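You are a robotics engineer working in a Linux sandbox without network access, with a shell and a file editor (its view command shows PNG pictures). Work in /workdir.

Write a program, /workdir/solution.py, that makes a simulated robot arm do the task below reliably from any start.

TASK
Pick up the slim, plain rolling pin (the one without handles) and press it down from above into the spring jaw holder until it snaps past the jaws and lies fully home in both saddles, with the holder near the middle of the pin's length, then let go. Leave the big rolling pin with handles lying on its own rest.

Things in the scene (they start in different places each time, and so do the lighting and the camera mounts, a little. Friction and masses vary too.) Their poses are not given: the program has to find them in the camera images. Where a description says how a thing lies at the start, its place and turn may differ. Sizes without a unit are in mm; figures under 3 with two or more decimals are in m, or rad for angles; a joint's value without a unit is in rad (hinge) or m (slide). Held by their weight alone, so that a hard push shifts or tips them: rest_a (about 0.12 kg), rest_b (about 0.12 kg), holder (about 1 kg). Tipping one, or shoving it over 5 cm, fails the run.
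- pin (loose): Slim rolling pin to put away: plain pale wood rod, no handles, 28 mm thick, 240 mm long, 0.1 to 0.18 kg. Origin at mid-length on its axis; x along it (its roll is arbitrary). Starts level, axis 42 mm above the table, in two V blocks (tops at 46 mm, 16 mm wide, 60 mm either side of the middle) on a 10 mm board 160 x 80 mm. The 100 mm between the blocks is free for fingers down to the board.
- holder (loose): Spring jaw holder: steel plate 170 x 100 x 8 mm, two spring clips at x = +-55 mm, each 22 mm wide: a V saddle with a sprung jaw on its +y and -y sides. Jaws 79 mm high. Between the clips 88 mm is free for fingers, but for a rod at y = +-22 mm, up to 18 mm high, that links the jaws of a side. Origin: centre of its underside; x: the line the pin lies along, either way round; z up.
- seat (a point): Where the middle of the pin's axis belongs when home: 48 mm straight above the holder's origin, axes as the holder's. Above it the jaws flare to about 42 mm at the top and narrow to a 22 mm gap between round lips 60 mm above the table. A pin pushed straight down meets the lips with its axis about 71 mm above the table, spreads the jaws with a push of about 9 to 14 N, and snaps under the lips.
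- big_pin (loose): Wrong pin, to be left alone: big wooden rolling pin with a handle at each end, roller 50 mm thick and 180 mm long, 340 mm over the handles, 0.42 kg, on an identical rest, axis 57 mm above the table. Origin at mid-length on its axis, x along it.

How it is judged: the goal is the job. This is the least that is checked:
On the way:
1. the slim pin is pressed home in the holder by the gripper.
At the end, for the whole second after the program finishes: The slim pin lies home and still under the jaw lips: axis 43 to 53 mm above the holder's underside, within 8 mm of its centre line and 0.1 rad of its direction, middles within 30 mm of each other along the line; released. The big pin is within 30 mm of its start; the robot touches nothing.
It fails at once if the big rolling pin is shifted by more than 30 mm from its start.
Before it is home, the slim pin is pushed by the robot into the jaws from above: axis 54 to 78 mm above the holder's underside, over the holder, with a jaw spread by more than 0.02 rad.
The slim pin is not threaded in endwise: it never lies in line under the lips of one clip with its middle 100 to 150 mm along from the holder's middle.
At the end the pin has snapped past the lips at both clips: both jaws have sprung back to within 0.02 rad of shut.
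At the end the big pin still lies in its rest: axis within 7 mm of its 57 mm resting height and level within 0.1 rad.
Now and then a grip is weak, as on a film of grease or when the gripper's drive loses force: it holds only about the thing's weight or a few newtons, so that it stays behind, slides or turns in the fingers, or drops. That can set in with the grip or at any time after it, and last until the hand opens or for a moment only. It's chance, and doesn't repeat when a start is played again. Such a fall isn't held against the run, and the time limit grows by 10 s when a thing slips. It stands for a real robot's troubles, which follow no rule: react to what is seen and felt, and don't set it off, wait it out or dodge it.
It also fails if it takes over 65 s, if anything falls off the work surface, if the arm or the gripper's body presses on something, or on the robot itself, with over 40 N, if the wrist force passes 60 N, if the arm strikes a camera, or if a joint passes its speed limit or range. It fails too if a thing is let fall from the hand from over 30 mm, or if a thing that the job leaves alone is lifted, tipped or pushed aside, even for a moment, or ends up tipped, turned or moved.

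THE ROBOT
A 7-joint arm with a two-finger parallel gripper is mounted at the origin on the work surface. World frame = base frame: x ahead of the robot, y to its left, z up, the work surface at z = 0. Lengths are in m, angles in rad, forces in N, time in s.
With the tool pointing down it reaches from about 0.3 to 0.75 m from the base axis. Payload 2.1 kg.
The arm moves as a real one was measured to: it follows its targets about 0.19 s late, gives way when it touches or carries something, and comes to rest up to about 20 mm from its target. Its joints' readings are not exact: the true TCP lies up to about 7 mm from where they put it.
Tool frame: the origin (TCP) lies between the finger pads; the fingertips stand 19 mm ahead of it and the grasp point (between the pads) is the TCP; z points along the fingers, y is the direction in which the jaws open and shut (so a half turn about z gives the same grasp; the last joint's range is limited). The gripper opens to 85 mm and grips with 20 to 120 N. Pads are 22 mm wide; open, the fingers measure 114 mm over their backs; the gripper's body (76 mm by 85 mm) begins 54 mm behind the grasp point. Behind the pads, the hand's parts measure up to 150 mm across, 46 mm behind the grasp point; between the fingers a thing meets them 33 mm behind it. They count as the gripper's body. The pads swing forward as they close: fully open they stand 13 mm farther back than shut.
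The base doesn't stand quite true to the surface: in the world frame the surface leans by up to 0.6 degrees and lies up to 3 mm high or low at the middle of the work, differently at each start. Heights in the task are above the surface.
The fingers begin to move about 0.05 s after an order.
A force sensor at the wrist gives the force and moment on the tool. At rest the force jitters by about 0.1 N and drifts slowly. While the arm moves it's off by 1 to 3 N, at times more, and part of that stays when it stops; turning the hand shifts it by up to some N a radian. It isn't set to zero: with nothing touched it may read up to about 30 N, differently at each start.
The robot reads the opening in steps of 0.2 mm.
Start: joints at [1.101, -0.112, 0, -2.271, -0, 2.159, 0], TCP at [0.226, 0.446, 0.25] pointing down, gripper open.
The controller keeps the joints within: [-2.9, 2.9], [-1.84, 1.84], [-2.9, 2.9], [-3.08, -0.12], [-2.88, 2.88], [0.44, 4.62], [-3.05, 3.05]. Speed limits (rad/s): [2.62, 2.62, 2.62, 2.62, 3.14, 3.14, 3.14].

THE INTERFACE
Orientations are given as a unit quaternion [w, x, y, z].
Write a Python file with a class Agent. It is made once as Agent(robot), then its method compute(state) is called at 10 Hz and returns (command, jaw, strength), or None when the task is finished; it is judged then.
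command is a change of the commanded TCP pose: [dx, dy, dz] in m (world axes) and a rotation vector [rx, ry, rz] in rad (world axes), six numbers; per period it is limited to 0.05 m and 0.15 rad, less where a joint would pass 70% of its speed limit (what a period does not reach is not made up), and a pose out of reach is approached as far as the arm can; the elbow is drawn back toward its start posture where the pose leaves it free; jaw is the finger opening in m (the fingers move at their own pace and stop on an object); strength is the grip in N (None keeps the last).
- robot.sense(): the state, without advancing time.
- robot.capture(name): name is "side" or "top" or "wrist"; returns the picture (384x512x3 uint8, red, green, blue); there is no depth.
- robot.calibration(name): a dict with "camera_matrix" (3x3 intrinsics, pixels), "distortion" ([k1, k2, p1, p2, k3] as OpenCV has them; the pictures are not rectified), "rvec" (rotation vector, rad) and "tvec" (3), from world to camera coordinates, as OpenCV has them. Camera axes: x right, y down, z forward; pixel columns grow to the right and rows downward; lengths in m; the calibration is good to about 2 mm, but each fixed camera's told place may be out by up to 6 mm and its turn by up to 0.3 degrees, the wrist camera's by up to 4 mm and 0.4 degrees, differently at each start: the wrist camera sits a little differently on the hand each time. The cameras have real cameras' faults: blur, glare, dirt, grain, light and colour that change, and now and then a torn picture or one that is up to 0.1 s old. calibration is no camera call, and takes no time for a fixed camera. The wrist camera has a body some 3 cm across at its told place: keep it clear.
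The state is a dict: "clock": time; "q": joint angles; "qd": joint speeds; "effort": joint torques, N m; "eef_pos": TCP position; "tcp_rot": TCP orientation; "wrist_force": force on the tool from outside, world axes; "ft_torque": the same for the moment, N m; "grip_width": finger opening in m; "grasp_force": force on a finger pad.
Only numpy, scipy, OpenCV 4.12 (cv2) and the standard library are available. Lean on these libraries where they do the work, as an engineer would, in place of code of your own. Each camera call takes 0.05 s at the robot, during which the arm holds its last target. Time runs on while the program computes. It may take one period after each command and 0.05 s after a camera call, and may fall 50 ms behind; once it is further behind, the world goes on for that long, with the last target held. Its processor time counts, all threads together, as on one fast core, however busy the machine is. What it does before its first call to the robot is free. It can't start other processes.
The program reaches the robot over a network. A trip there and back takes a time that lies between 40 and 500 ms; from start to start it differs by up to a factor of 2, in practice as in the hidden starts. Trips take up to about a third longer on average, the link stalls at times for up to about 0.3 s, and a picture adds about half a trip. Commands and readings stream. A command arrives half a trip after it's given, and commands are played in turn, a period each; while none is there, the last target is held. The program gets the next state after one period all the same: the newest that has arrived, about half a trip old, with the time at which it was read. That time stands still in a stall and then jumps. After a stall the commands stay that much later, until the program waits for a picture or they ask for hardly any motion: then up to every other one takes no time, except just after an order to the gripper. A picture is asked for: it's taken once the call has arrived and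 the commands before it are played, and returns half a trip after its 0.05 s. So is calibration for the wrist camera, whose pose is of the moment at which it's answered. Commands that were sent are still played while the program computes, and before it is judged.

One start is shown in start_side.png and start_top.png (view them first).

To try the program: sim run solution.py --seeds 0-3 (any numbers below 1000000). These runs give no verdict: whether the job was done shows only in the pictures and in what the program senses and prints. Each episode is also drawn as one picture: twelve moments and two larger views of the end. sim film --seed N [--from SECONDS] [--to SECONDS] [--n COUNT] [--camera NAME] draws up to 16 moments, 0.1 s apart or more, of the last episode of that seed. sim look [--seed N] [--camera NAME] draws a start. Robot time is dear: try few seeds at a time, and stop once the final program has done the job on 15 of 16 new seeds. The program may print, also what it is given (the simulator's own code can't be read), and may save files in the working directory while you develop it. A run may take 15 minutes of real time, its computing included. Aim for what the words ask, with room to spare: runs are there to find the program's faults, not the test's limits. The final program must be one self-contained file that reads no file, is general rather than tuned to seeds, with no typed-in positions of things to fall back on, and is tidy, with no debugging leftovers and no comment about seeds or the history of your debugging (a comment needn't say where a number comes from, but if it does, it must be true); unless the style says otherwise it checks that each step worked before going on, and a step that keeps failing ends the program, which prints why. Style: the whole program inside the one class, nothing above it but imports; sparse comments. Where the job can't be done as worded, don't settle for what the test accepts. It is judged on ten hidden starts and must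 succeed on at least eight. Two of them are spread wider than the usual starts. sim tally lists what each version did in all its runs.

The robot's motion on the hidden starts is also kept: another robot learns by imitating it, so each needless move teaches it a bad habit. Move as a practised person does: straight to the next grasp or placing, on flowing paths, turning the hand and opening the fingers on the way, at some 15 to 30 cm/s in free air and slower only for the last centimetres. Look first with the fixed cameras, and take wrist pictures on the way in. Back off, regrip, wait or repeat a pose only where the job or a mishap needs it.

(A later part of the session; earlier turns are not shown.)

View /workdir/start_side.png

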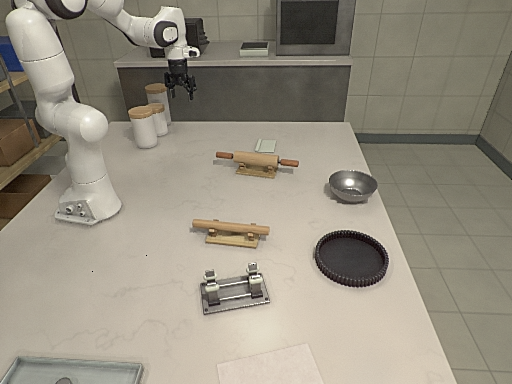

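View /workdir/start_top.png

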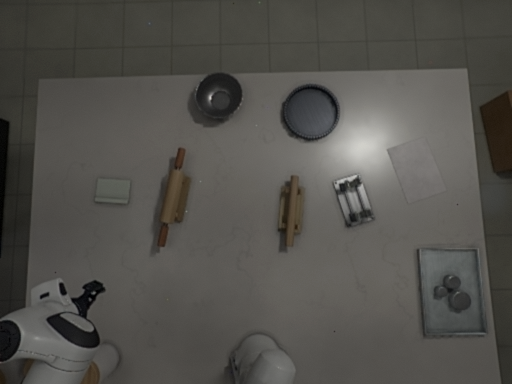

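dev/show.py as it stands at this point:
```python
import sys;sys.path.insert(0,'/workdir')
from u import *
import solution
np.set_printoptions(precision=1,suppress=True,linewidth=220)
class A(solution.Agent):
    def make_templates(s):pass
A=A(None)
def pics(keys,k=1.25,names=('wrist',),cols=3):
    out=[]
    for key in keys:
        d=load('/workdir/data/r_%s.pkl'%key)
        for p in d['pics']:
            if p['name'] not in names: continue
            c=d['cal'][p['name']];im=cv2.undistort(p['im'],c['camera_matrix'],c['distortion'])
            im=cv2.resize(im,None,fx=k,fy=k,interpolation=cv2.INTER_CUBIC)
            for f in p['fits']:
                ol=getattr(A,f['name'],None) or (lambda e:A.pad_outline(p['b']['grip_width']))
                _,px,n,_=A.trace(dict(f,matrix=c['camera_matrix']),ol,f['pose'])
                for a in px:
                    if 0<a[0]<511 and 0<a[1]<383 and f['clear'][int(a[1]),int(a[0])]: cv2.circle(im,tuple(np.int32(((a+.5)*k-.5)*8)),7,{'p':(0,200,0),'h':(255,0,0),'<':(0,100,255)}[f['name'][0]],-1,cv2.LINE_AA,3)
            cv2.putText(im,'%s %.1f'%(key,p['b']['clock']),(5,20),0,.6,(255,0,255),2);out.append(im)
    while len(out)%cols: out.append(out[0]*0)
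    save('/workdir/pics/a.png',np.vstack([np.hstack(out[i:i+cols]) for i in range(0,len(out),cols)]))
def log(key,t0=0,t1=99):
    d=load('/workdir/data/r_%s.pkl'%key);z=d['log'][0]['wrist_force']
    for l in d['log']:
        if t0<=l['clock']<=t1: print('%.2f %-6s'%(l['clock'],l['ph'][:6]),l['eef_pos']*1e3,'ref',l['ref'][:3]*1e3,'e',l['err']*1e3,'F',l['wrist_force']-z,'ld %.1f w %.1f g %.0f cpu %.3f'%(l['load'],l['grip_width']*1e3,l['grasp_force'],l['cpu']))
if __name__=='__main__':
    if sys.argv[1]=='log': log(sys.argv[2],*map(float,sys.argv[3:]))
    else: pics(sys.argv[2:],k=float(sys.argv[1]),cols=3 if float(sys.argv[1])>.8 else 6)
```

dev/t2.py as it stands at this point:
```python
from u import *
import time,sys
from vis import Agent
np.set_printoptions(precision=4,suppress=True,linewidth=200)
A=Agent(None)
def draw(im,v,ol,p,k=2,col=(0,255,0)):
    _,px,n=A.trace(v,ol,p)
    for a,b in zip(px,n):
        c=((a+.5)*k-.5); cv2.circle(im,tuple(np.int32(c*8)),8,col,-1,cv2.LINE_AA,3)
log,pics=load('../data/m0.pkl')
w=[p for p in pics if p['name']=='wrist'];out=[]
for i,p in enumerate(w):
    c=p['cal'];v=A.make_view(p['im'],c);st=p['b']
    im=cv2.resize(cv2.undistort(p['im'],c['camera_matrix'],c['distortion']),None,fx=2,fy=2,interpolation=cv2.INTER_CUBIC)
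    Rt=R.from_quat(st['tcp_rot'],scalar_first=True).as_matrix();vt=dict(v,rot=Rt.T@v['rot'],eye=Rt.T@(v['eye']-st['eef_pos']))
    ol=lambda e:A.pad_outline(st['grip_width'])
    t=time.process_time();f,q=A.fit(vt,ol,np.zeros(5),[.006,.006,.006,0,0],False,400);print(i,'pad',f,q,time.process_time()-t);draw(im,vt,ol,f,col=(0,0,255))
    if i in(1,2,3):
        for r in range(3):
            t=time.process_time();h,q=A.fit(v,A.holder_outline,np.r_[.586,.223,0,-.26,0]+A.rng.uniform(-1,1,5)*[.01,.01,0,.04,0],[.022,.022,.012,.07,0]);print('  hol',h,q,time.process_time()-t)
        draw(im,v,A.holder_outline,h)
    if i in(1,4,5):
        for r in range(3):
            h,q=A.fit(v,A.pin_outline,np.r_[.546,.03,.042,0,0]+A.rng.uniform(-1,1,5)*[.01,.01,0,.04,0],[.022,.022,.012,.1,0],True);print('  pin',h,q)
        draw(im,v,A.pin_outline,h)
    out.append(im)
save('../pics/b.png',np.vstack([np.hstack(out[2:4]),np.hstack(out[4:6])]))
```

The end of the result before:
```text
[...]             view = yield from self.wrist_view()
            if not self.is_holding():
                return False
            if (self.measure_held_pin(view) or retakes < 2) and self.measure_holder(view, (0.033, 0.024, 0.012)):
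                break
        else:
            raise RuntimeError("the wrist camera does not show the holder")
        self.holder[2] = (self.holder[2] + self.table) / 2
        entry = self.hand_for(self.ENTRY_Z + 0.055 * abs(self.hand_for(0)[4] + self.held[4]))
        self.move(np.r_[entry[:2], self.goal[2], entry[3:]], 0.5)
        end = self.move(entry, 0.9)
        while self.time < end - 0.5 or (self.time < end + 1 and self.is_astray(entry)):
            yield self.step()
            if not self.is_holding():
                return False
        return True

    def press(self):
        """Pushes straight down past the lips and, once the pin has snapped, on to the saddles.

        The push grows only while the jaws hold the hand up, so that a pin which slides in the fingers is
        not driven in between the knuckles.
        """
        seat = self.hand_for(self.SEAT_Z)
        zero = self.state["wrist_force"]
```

```bash
cd /workdir && md5sum solution.py && sim run solution.py --seeds 100-105
```

```text
93f709b811003a94f7dad24c019ec179  solution.py
seed 100: ran (15.77 s, 0.38 s of it while the program computed)
  peaks (forces smoothed over 0.04 s; joint_speed as a share of its limit): {'wrist_N': 14.63, 'joint_speed': 0.24}
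  printed:
    The pin is home, 3 mm off the middle and 47 mm above the holder's underside.
seed 101: ran (14.58 s, 0.6 s of it while the program computed)
  peaks (forces smoothed over 0.04 s; joint_speed as a share of its limit): {'wrist_N': 18.21, 'joint_speed': 0.19}
  printed:
    The pin is home, 6 mm off the middle and 50 mm above the holder's underside.
seed 102: ran (14.43 s, 0.47 s of it while the program computed)
  peaks (forces smoothed over 0.04 s; joint_speed as a share of its limit): {'wrist_N': 15.4, 'joint_speed': 0.3}
  printed:
    The pin is home, 5 mm off the middle and 51 mm above the holder's underside.
seed 103: ran (14.77 s, 0.42 s of it while the program computed)
  peaks (forces smoothed over 0.04 s; joint_speed as a share of its limit): {'wrist_N': 20.62, 'joint_speed': 0.28}
  printed:
    The pin is home, 3 mm off the middle and 49 mm above the holder's underside.
seed 104: ran (13.56 s, 0.61 s of it while the program computed)
  peaks (forces smoothed over 0.04 s; joint_speed as a share of its limit): {'wrist_N': 14.32, 'joint_speed': 0.2}
  printed:
    The pin is home, 7 mm off the middle and 49 mm above the holder's underside.
seed 105: ran (14.92 s, 0.41 s of it while the program computed)
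  peaks (forces smoothed over 0.04 s; joint_speed as a share of its limit): {'wrist_N': 14.56, 'joint_speed': 0.22}
  printed:
    The pin is home, 3 mm off the middle and 55 mm above the holder's underside.
seed 100 drawn, picture: /workdir/pics/film_50_100.png
seed 101 drawn, picture: /workdir/pics/film_50_101.png
seed 102 drawn, picture: /workdir/pics/film_50_102.png
seed 103 drawn, picture: /workdir/pics/film_50_103.png
seed 104 drawn, picture: /workdir/pics/film_50_104.png
seed 105 drawn, picture: /workdir/pics/film_50_105.png
6 run
```

View /workdir/pics/film_50_105.png

```bash
cd /workdir && sim film --seed 105 --from 10.6 --to 12.8 --n 12 --camera wrist
```

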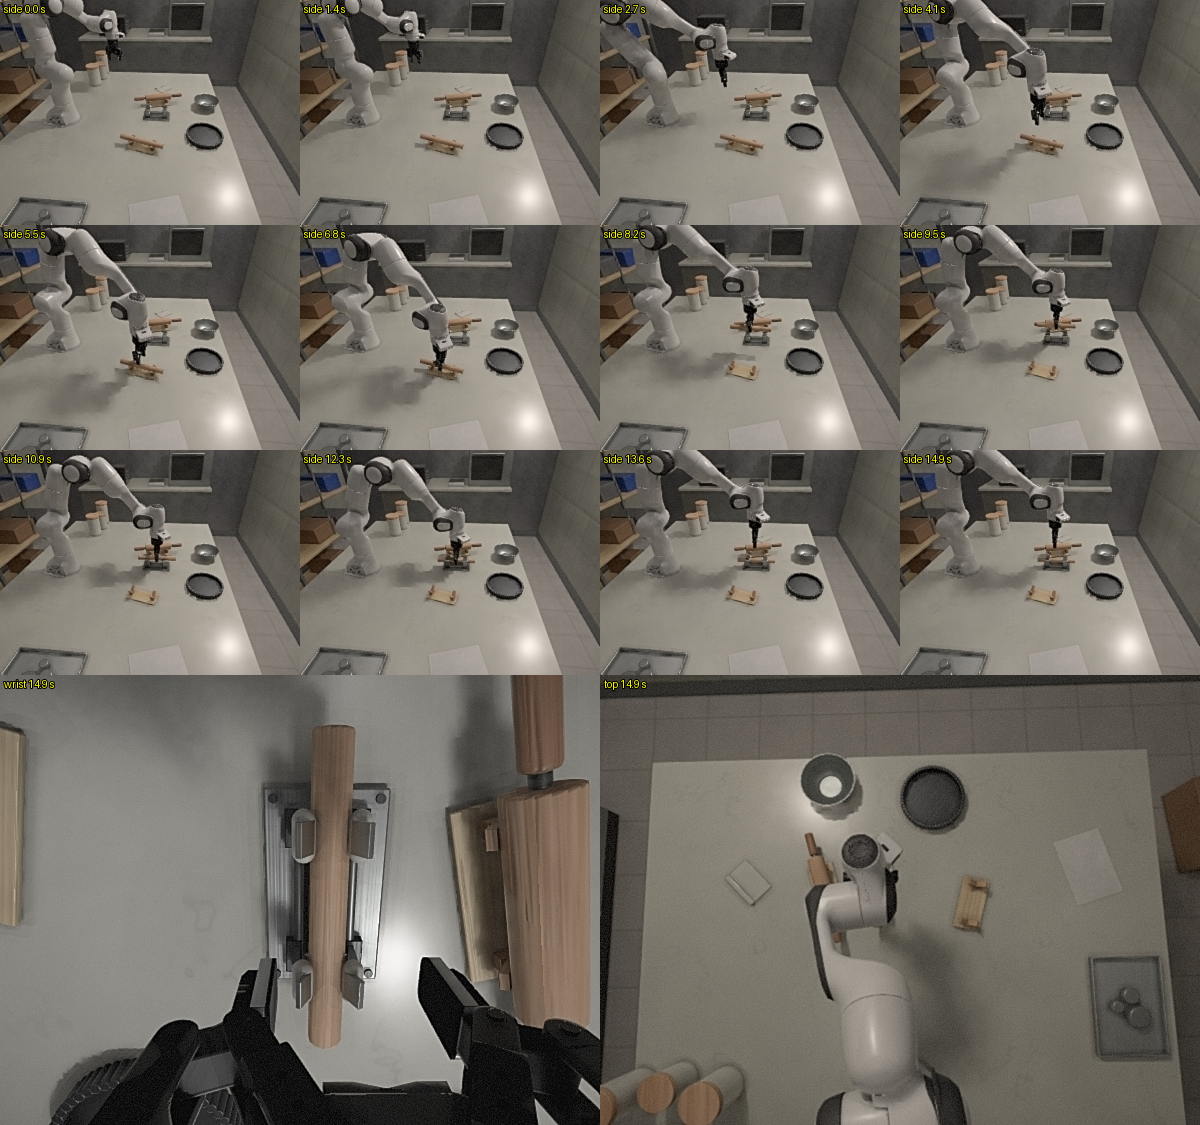

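```text
picture: /workdir/pics/part_1_105.png
```

```bash
cd /workdir && cat > dev/ends.py <<'E'
import cv2,sys,glob,numpy as np
o=[]
for s in sys.argv[1:]:
    f=sorted(glob.glob(f'/workdir/pics/film_*_{s}.png'),key=lambda f:int(f.split('_')[1]))[-1]
    im=cv2.resize(cv2.imread(f)[760:1030,255:400],None,fx=2.2,fy=2.2,interpolation=cv2.INTER_CUBIC)
    im=np.uint8(np.clip(im*(130/np.median(im)),0,255));cv2.putText(im,s,(4,20),0,.7,(0,255,255),2);o.append(im)
n=min(len(o),6) if len(o)<=6 else 5
while len(o)%n:o.append(o[0]*0)
cv2.imwrite('/workdir/pics/a.png',np.vstack([np.hstack(o[i:i+n]) for i in range(0,len(o),n)]))
E
python3 dev/ends.py 100 101 102 103 104 105
```

View /workdir/pics/a.png

View /workdir/pics/part_1_105.png

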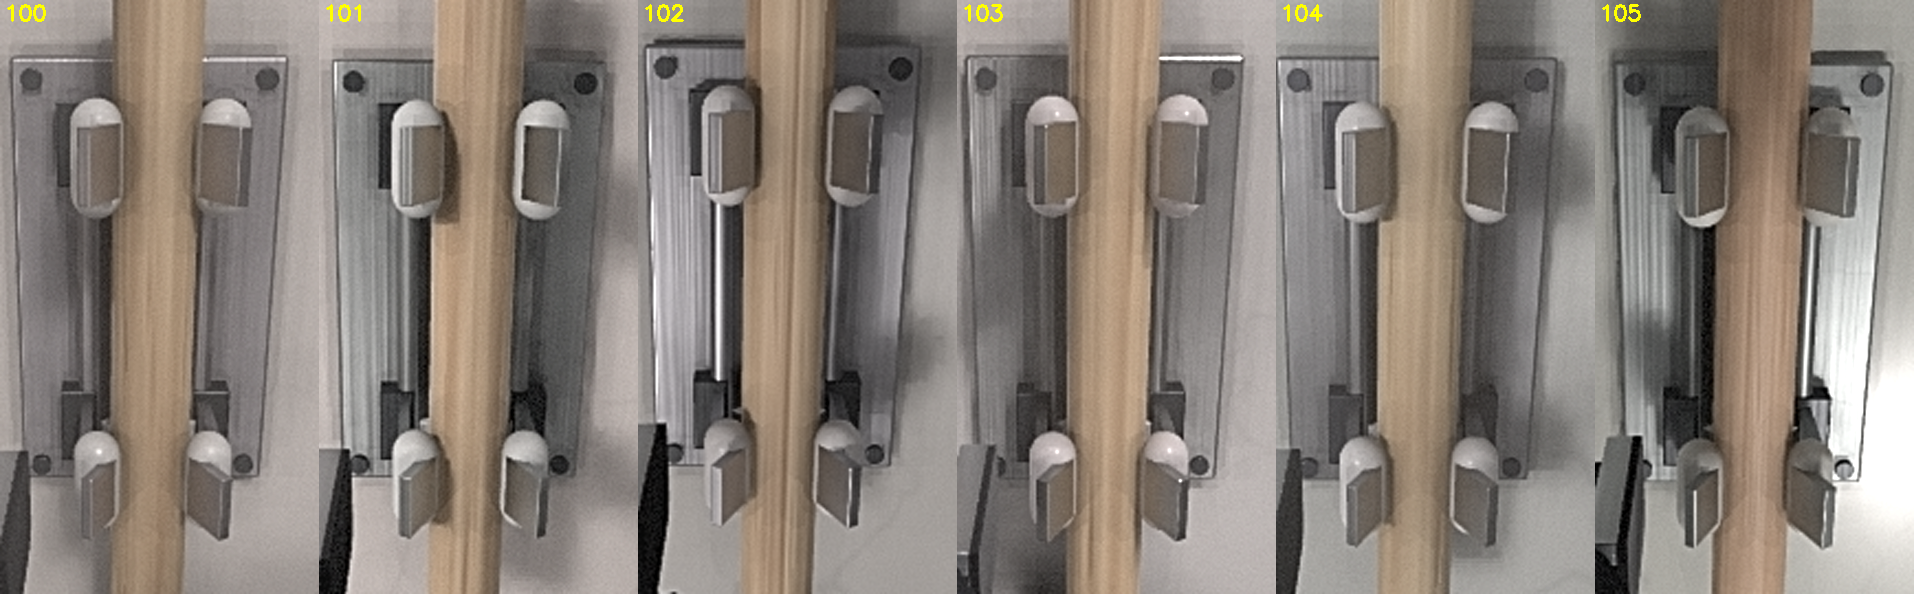

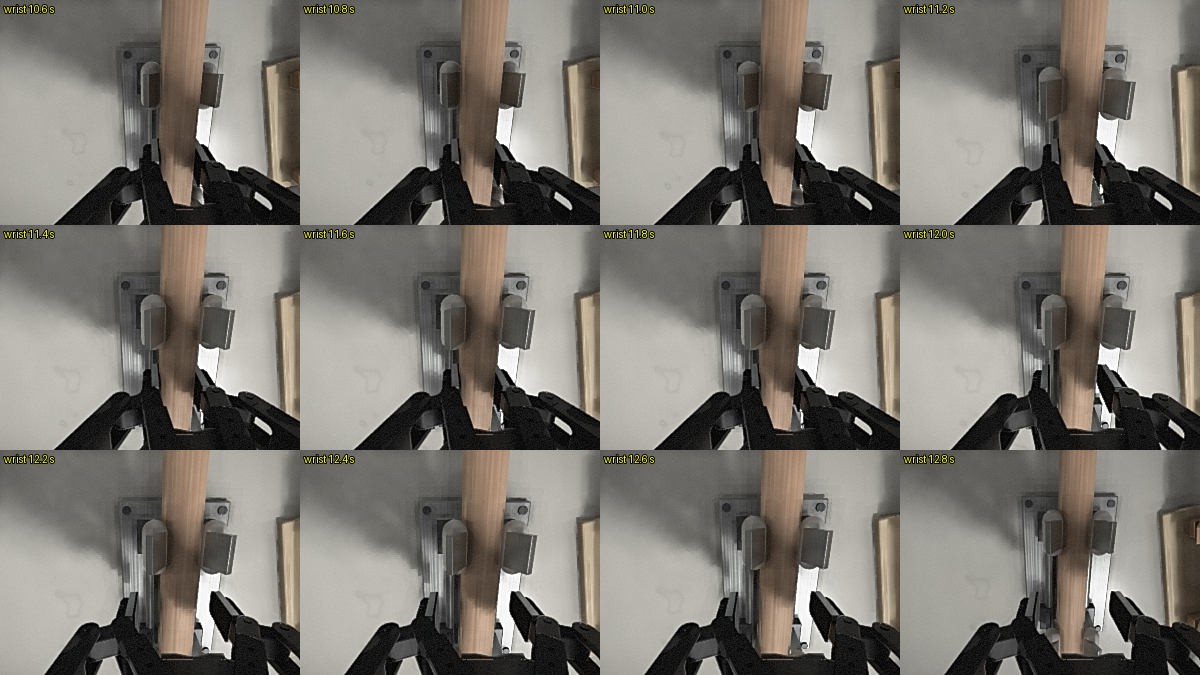

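```bash
cd /workdir && sim run solution.py --seeds 106-110 | grep -v drawn; sim run solution.py --seeds 111-115 | grep -v drawn; python3 dev/ends.py 106 107 108 109 110 111 112 113 114 115
```

View /workdir/pics/a.png

```text
seed 106: ran (15.65 s, 0.53 s of it while the program computed)
  peaks (forces smoothed over 0.04 s; joint_speed as a share of its limit): {'wrist_N': 16.66, 'joint_speed': 0.25}
  printed:
    The pin is home, 2 mm off the middle and 52 mm above the holder's underside.
seed 107: ran (14.27 s, 0.42 s of it while the program computed)
  peaks (forces smoothed over 0.04 s; joint_speed as a share of its limit): {'wrist_N': 14.3, 'joint_speed': 0.2}
  printed:
    The pin is home, 7 mm off the middle and 47 mm above the holder's underside.
seed 108: ran (13.4 s, 0.55 s of it while the program computed)
  peaks (forces smoothed over 0.04 s; joint_speed as a share of its limit): {'wrist_N': 15.5, 'joint_speed': 0.27}
  printed:
    The pin is home, 2 mm off the middle and 52 mm above the holder's underside.
seed 109: ran (16.37 s, 0.54 s of it while the program computed)
  peaks (forces smoothed over 0.04 s; joint_speed as a share of its limit): {'wrist_N': 14.12, 'joint_speed': 0.28}
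  printed:
    The pin is home, 2 mm off the middle and 50 mm above the holder's underside.
seed 110: ran (18.37 s, 0.61 s of it while the program computed)
  peaks (forces smoothed over 0.04 s; joint_speed as a share of its limit): {'wrist_N': 14.08, 'joint_speed': 0.34}
  printed:
    Trying again: the pin slipped from the hand
    The pin is home, 5 mm off the middle and 53 mm above the holder's underside.
5 run
seed 111: ran (17.21 s, 0.45 s of it while the program computed)
  peaks (forces smoothed over 0.04 s; joint_speed as a share of its limit): {'wrist_N': 15.63, 'joint_speed': 0.28}
  printed:
    The pin is home, 2 mm off the middle and 48 mm above the holder's underside.
seed 112: ran (14.06 s, 0.52 s of it while the program computed)
  peaks (forces smoothed over 0.04 s; joint_speed as a share of its limit): {'wrist_N': 22.86, 'joint_speed': 0.18}
  printed:
    The pin is home, 3 mm off the middle and 53 mm above the holder's underside.
seed 113: ran (13.69 s, 0.57 s of it while the program computed)
  peaks (forces smoothed over 0.04 s; joint_speed as a share of its limit): {'wrist_N': 13.73, 'joint_speed': 0.36}
  printed:
    The pin is home, 6 mm off the middle and 46 mm above the holder's underside.
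seed 114: ran (15.56 s, 0.57 s of it while the program computed)
  peaks (forces smoothed over 0.04 s; joint_speed as a share of its limit): {'wrist_N': 19.95, 'joint_speed': 0.29}
  printed:
    The pin is home, 3 mm off the middle and 52 mm above the holder's underside.
seed 115: ran (13.97 s, 0.54 s of it while the program computed)
  peaks (forces smoothed over 0.04 s; joint_speed as a share of its limit): {'wrist_N': 14.55, 'joint_speed': 0.3}
  printed:
    The pin is home, 7 mm off the middle and 52 mm above the holder's underside.
5 run
```

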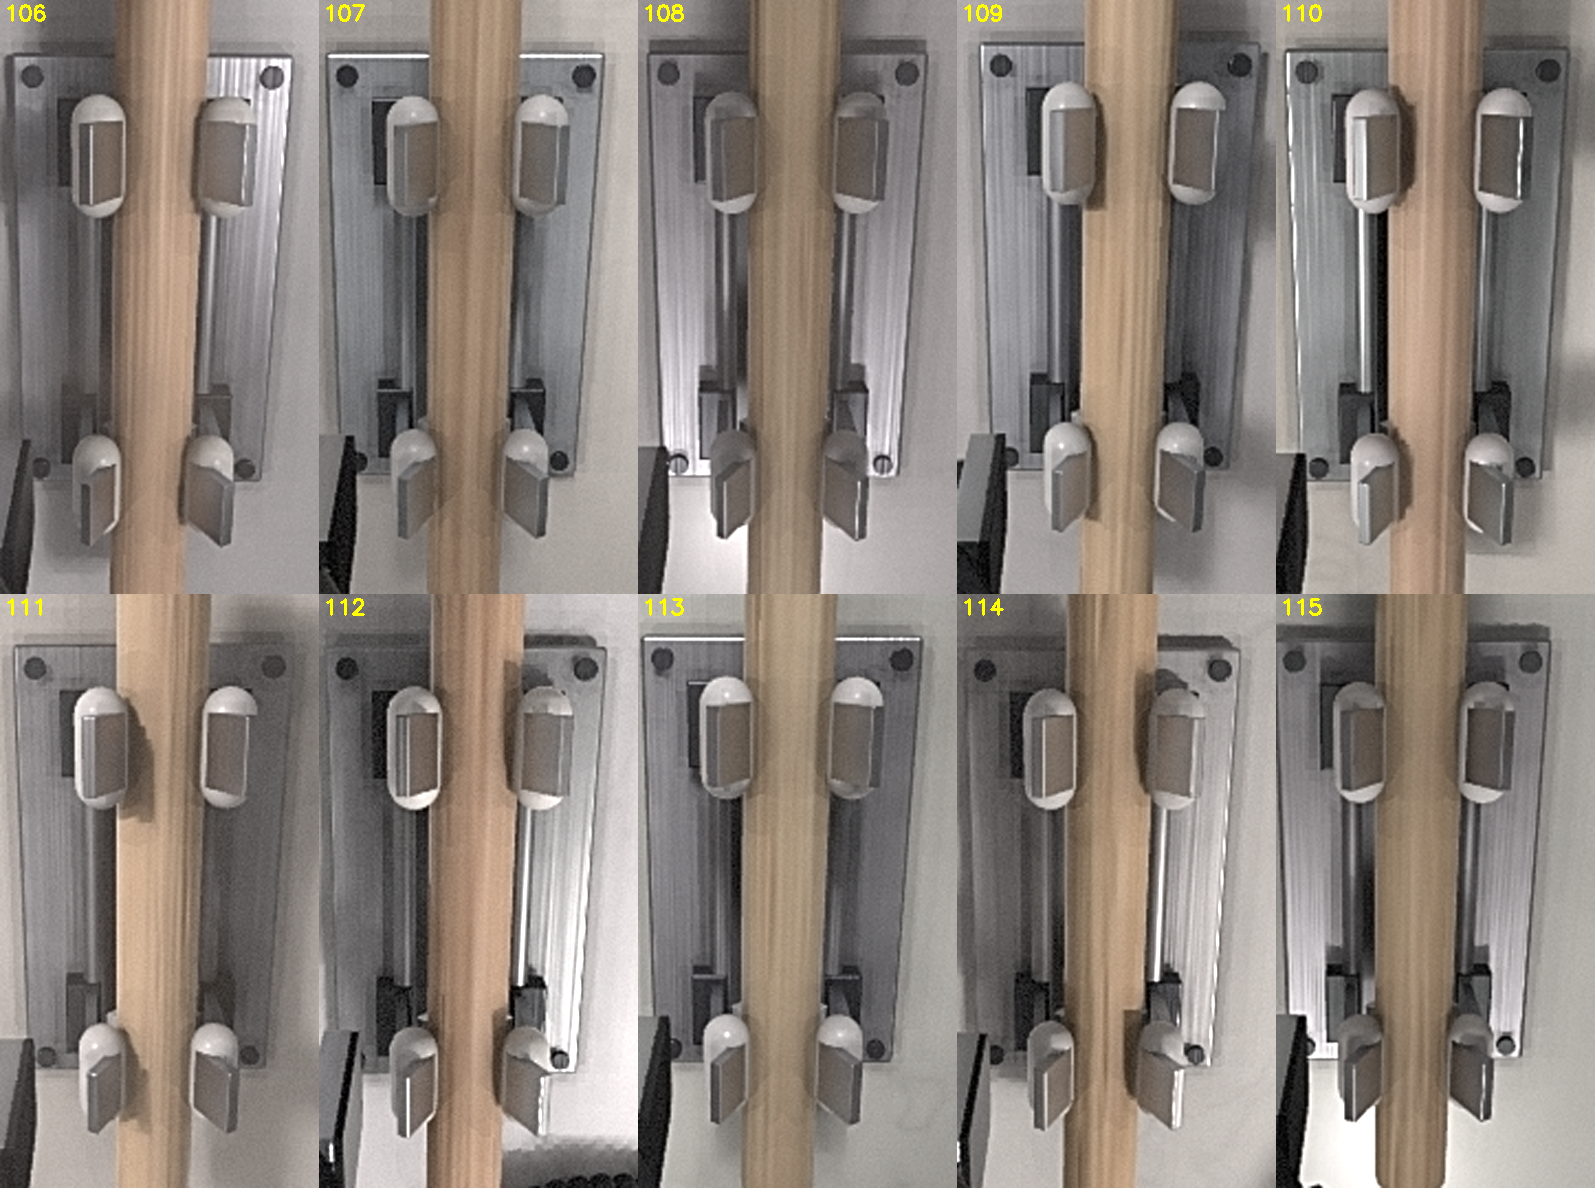

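```bash
cd /workdir && sim tally | tail -40; md5sum solution.py; python3 - <<'E'
import cv2,glob,numpy as np
o=[]
for s in range(100,116):
    im=cv2.imread(glob.glob(f'pics/film_*_{s}.png')[0])
    a,b=im[70:190,100:240],im[520:640,1000:1140]
    t=cv2.resize(np.hstack([a,b]),None,fx=1.6,fy=1.6,interpolation=cv2.INTER_CUBIC);cv2.putText(t,str(s),(3,15),0,.5,(0,255,255));o.append(np.pad(t,((3,3),(3,3),(0,0))))
cv2.imwrite('pics/a.png',np.vstack([np.hstack(o[i:i+4]) for i in range(0,16,4)]))
import shutil;shutil.copy(glob.glob('pics/film_*_110.png')[0],'pics/b.png')
E
```

View /workdir/pics/a.png

View /workdir/pics/b.png

```text
versions 1-7: 31 runs
version 8, dev/logged.py: 1 runs, on seeds 13; peak wrist force 18 N, highest fall 94 mm, largest shift of a thing to be left alone 0 mm
version 9, dev/logged.py: 1 runs, on seeds 14; peak wrist force 22 N, highest fall 0 mm, largest shift of a thing to be left alone 0 mm
version 10, dev/logged.py: 1 runs, on seeds 15; peak wrist force 9 N, highest fall 0 mm, largest shift of a thing to be left alone 0 mm
version 11, dev/logged.py: 1 runs, on seeds 15; peak wrist force 3 N, highest fall 1 mm, largest shift of a thing to be left alone 1 mm
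version 12, dev/logged.py: 1 runs, on seeds 16; peak wrist force 11 N, highest fall 0 mm, largest shift of a thing to be left alone 2 mm
version 13, dev/logged.py: 1 runs, on seeds 15; peak wrist force 12 N, highest fall 3 mm, largest shift of a thing to be left alone 0 mm
version 14, dev/logged.py: 1 runs, on seeds 17; peak wrist force 16 N, highest fall 0 mm, largest shift of a thing to be left alone 0 mm
version 15, dev/logged.py: 2 runs, on seeds 17-18; peak wrist force 19 N, highest fall 0 mm, largest shift of a thing to be left alone 2 mm
version 16, dev/logged.py: 1 runs, on seeds 19; peak wrist force 17 N, highest fall 1 mm, largest shift of a thing to be left alone 0 mm
version 17, dev/logged.py: 2 runs, on seeds 20-21; peak wrist force 16 N, highest fall 116 mm, largest shift of a thing to be left alone 2 mm
version 18, dev/logged.py: 1 runs, on seeds 22; peak wrist force 20 N, highest fall 103 mm, largest shift of a thing to be left alone 5 mm
version 19, solution.py as it stands: 16 runs, on seeds 100-115; peak wrist force 23 N, highest fall 0 mm, largest shift of a thing to be left alone 6 mm
93f709b811003a94f7dad24c019ec179  solution.py
```

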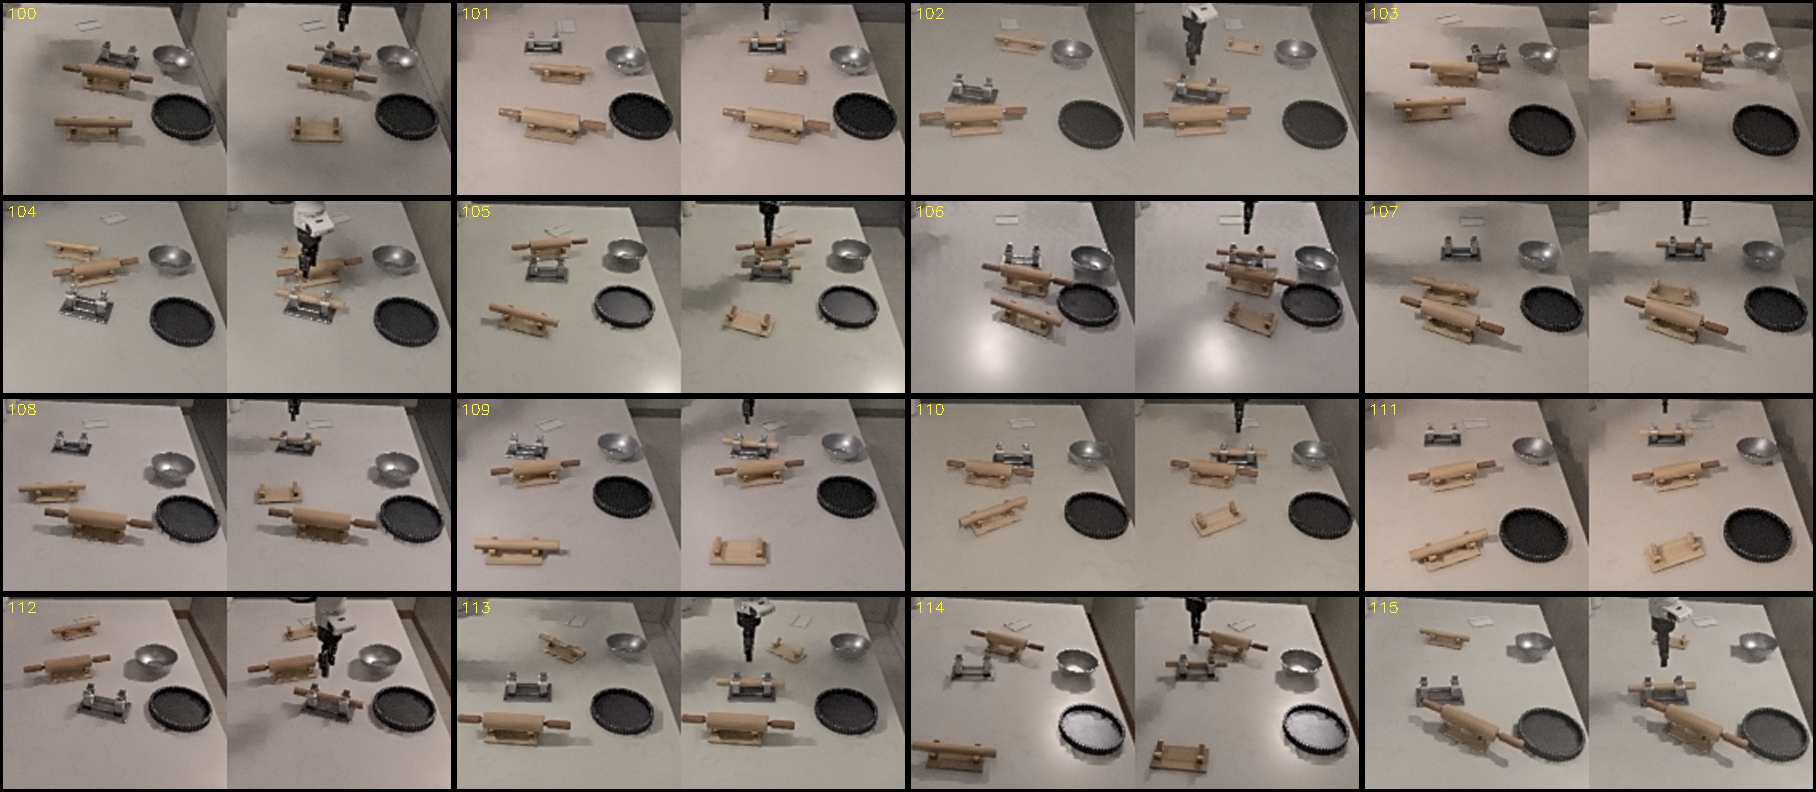

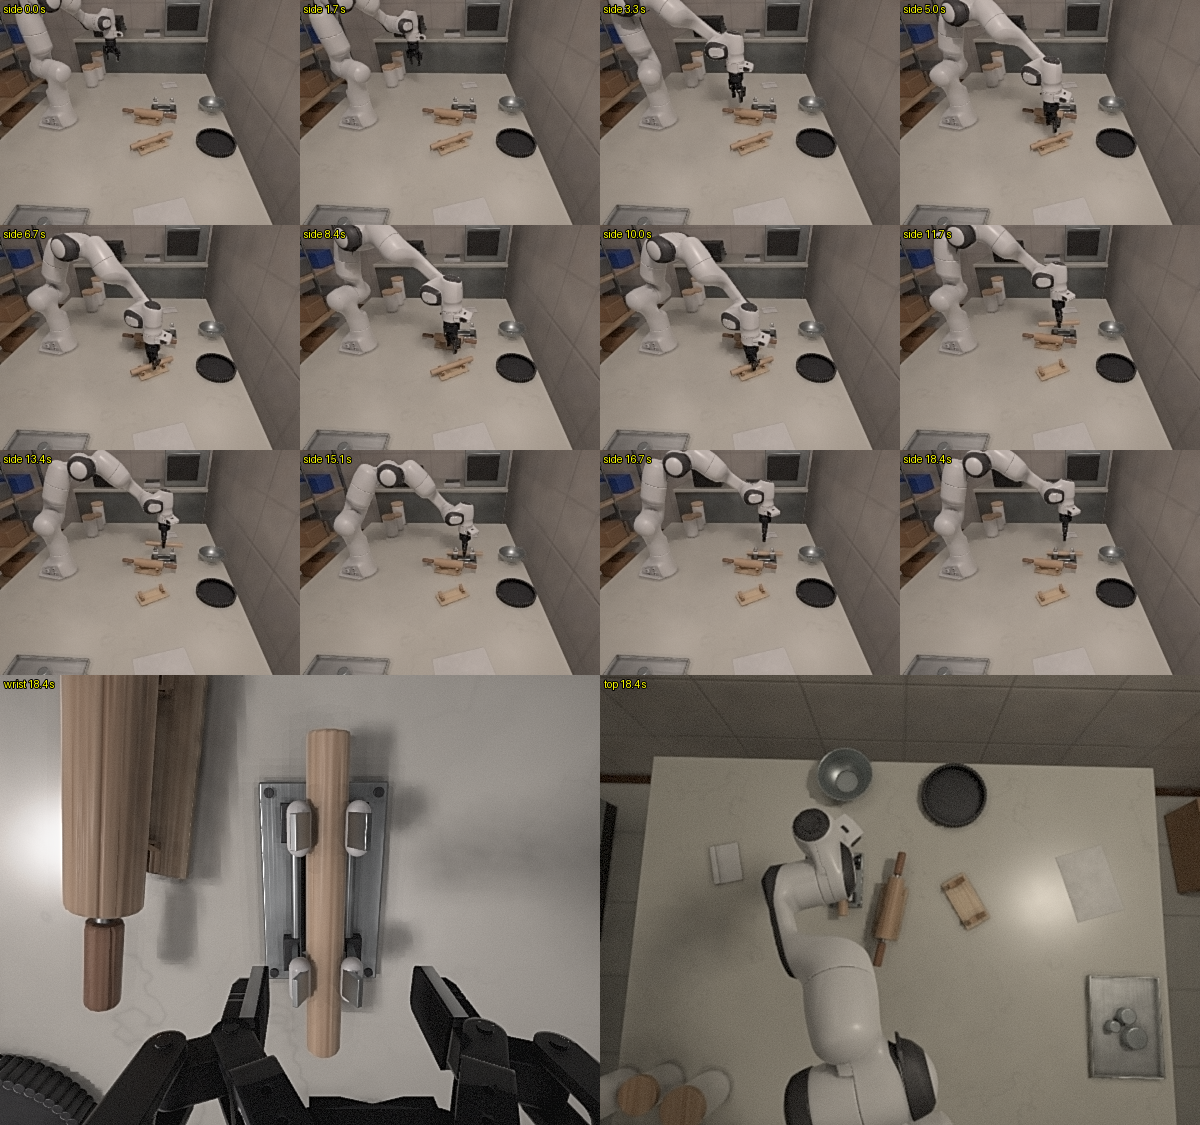

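```bash
cd /workdir && sim tally --help 2>&1 | head -20; sim film --seed 103 --n 2 --camera top; python3 -c "
import cv2,glob
for f in glob.glob('pics/part_*_103.png'):print(f,cv2.imread(f).shape)"
```

```text
usage: sim tally [-h] [program]

positional arguments:
  program

options:
  -h, --help  show this help message and exit
picture: /workdir/pics/part_2_103.png
pics/part_2_103.png (450, 1200, 3)
```

```bash
cd /workdir && for s in $(seq 100 115); do sim film --seed $s --n 2 --camera top >/dev/null; done; ls pics/part_*_1??.png | head -30; python3 - <<'E'
import cv2,glob,numpy as np
o=[]
for s in range(100,116):
    f=sorted(glob.glob(f'pics/part_*_{s}.png'),key=lambda f:int(f.split('_')[1]))[-1]
    im=cv2.imread(f).astype(np.float32);a,b=im[60:300,110:500].mean(2),im[60:300,710:1100].mean(2)
    a/=np.median(a);b/=np.median(b)
    t=np.uint8(np.clip(np.dstack([a,a,b])*150,0,255));t=cv2.resize(t,None,fx=1.25,fy=1.25,interpolation=cv2.INTER_CUBIC)
    cv2.putText(t,str(s),(3,15),0,.5,(0,255,255));o.append(t)
cv2.imwrite('pics/a.png',np.vstack([np.hstack(o[i:i+4]) for i in range(0,16,4)]))
E
```

View /workdir/pics/a.png

```text
pics/part_10_107.png
pics/part_11_108.png
pics/part_12_109.png
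pics/part_13_110.png
pics/part_14_111.png
pics/part_15_112.png
pics/part_16_113.png
pics/part_17_114.png
pics/part_18_115.png
pics/part_1_105.png
pics/part_2_103.png
pics/part_3_100.png
pics/part_4_101.png
pics/part_5_102.png
pics/part_6_103.png
pics/part_7_104.png
pics/part_8_105.png
pics/part_9_106.png
```

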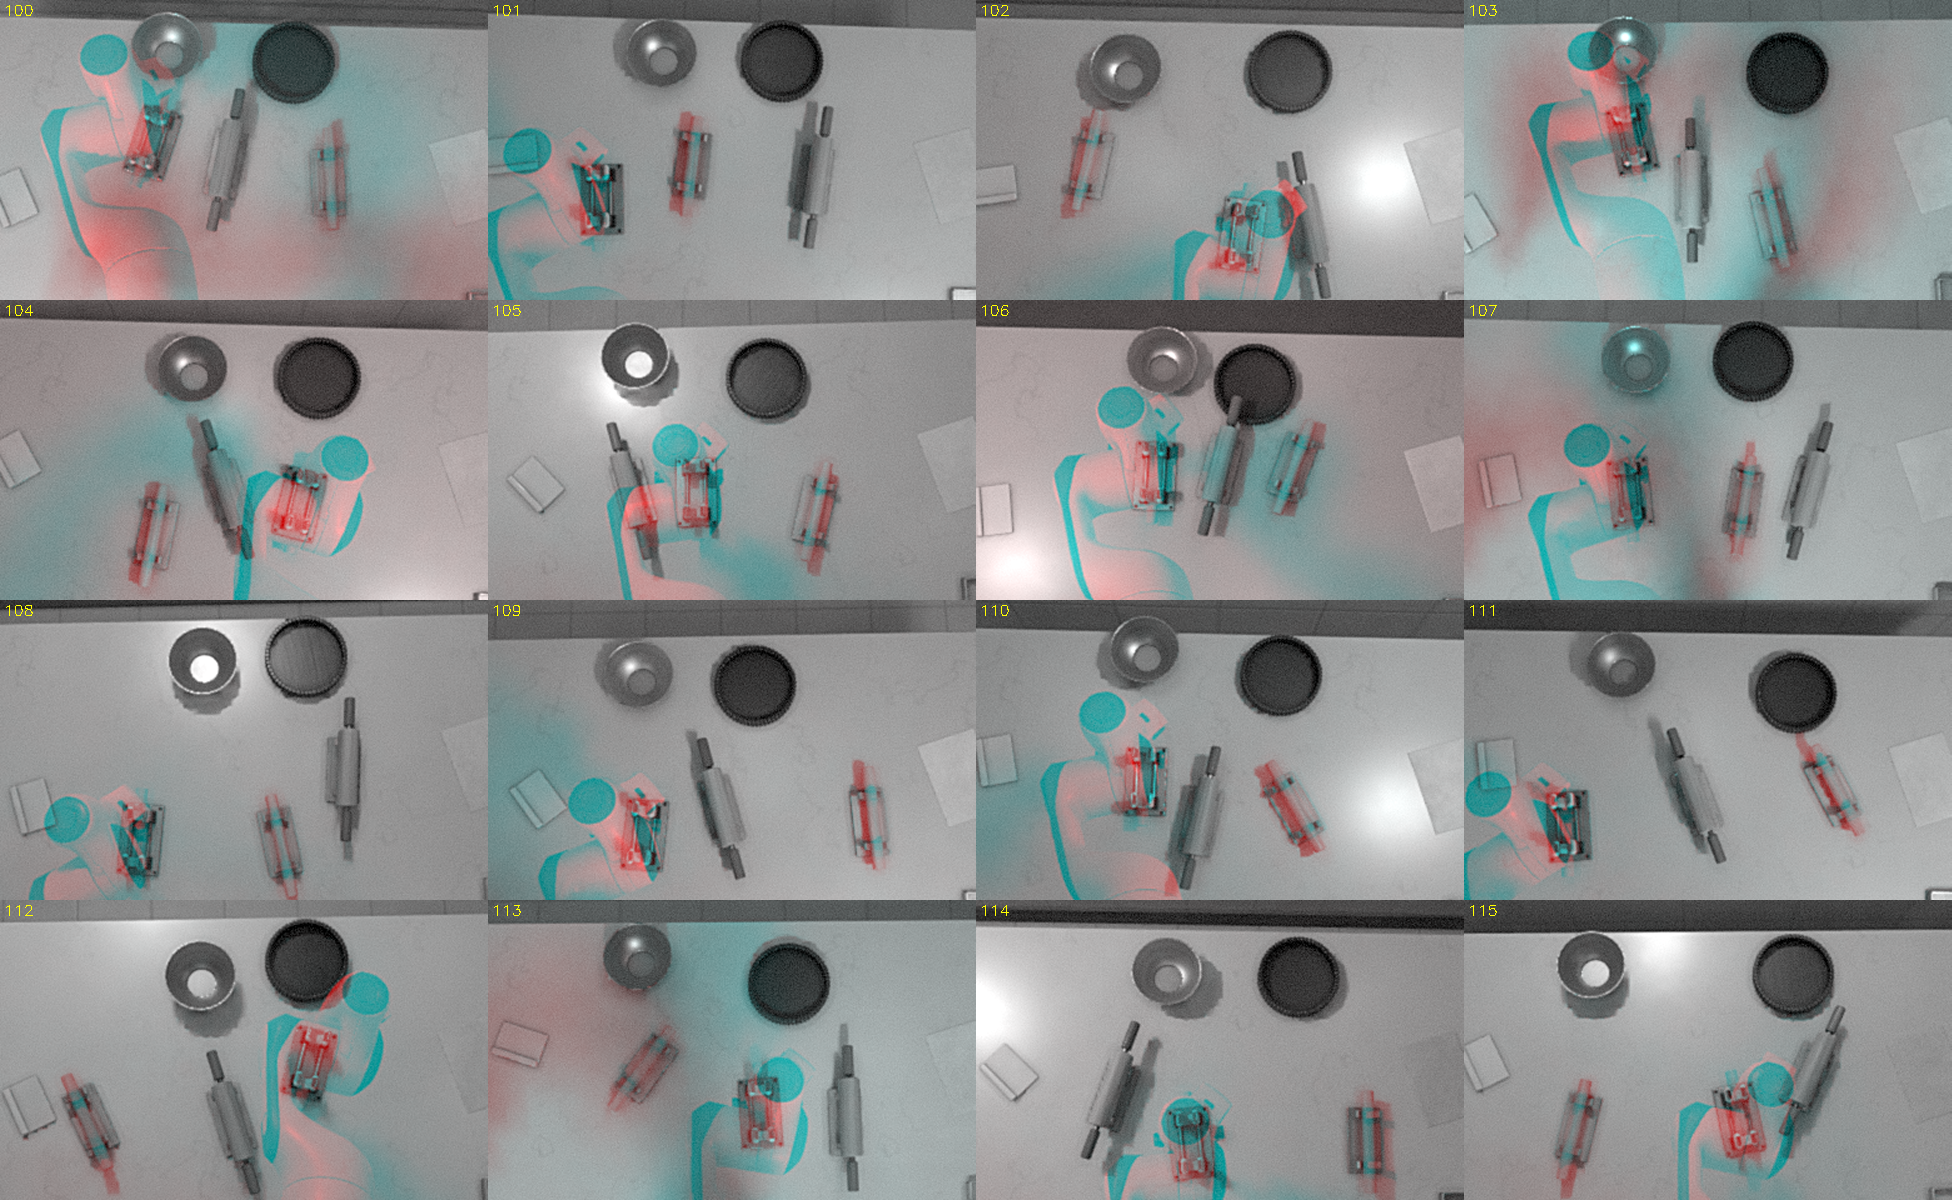

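```bash
cd /workdir && python3 - <<'E'
import cv2,glob,numpy as np
c=[(328,180),(692,165),(1092,165),(1773,215),(155,530),(817,510),(1298,468),(1742,500),(280,843),(868,822),(1292,808),(1832,790),(90,1125),(648,1065),(1368,1137),(1580,1130)]
o=[]
for i,s in enumerate(range(100,116)):
    f=sorted(glob.glob(f'pics/part_*_{s}.png'),key=lambda f:int(f.split('_')[1]))[-1]
    im=cv2.imread(f).astype(np.float32)
    x=int((c[i][0]-488*(i%4))/1.25+110);y=int((c[i][1]-300*(i//4))/1.25+60)
    w=lambda t:(lambda L:L-np.median(L))(np.log(t[...,2]+20)-np.log(t[...,0]+20))
    a,b=w(im[y-50:y+50,x-38:x+38]),w(im[y-50:y+50,x+562:x+638])
    t=np.uint8(np.clip(np.dstack([a,a,b])/.35,0,1)*255);t=cv2.resize(t,None,fx=3,fy=3,interpolation=cv2.INTER_CUBIC)
    cv2.putText(t,str(s),(3,15),0,.5,(0,255,255));o.append(t)
cv2.imwrite('pics/a.png',np.vstack([np.hstack(o[i:i+8]) for i in range(0,16,8)]))
E
```

View /workdir/pics/a.png

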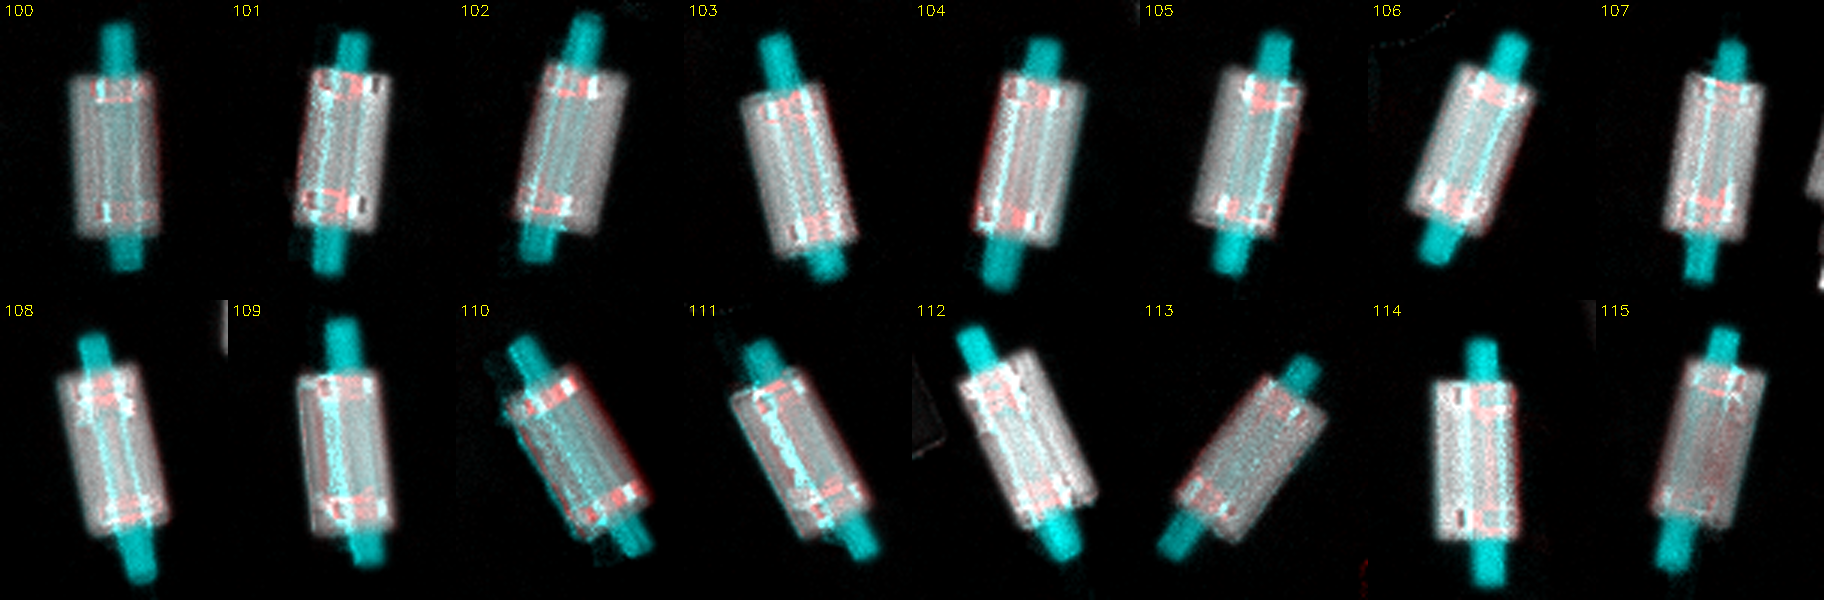

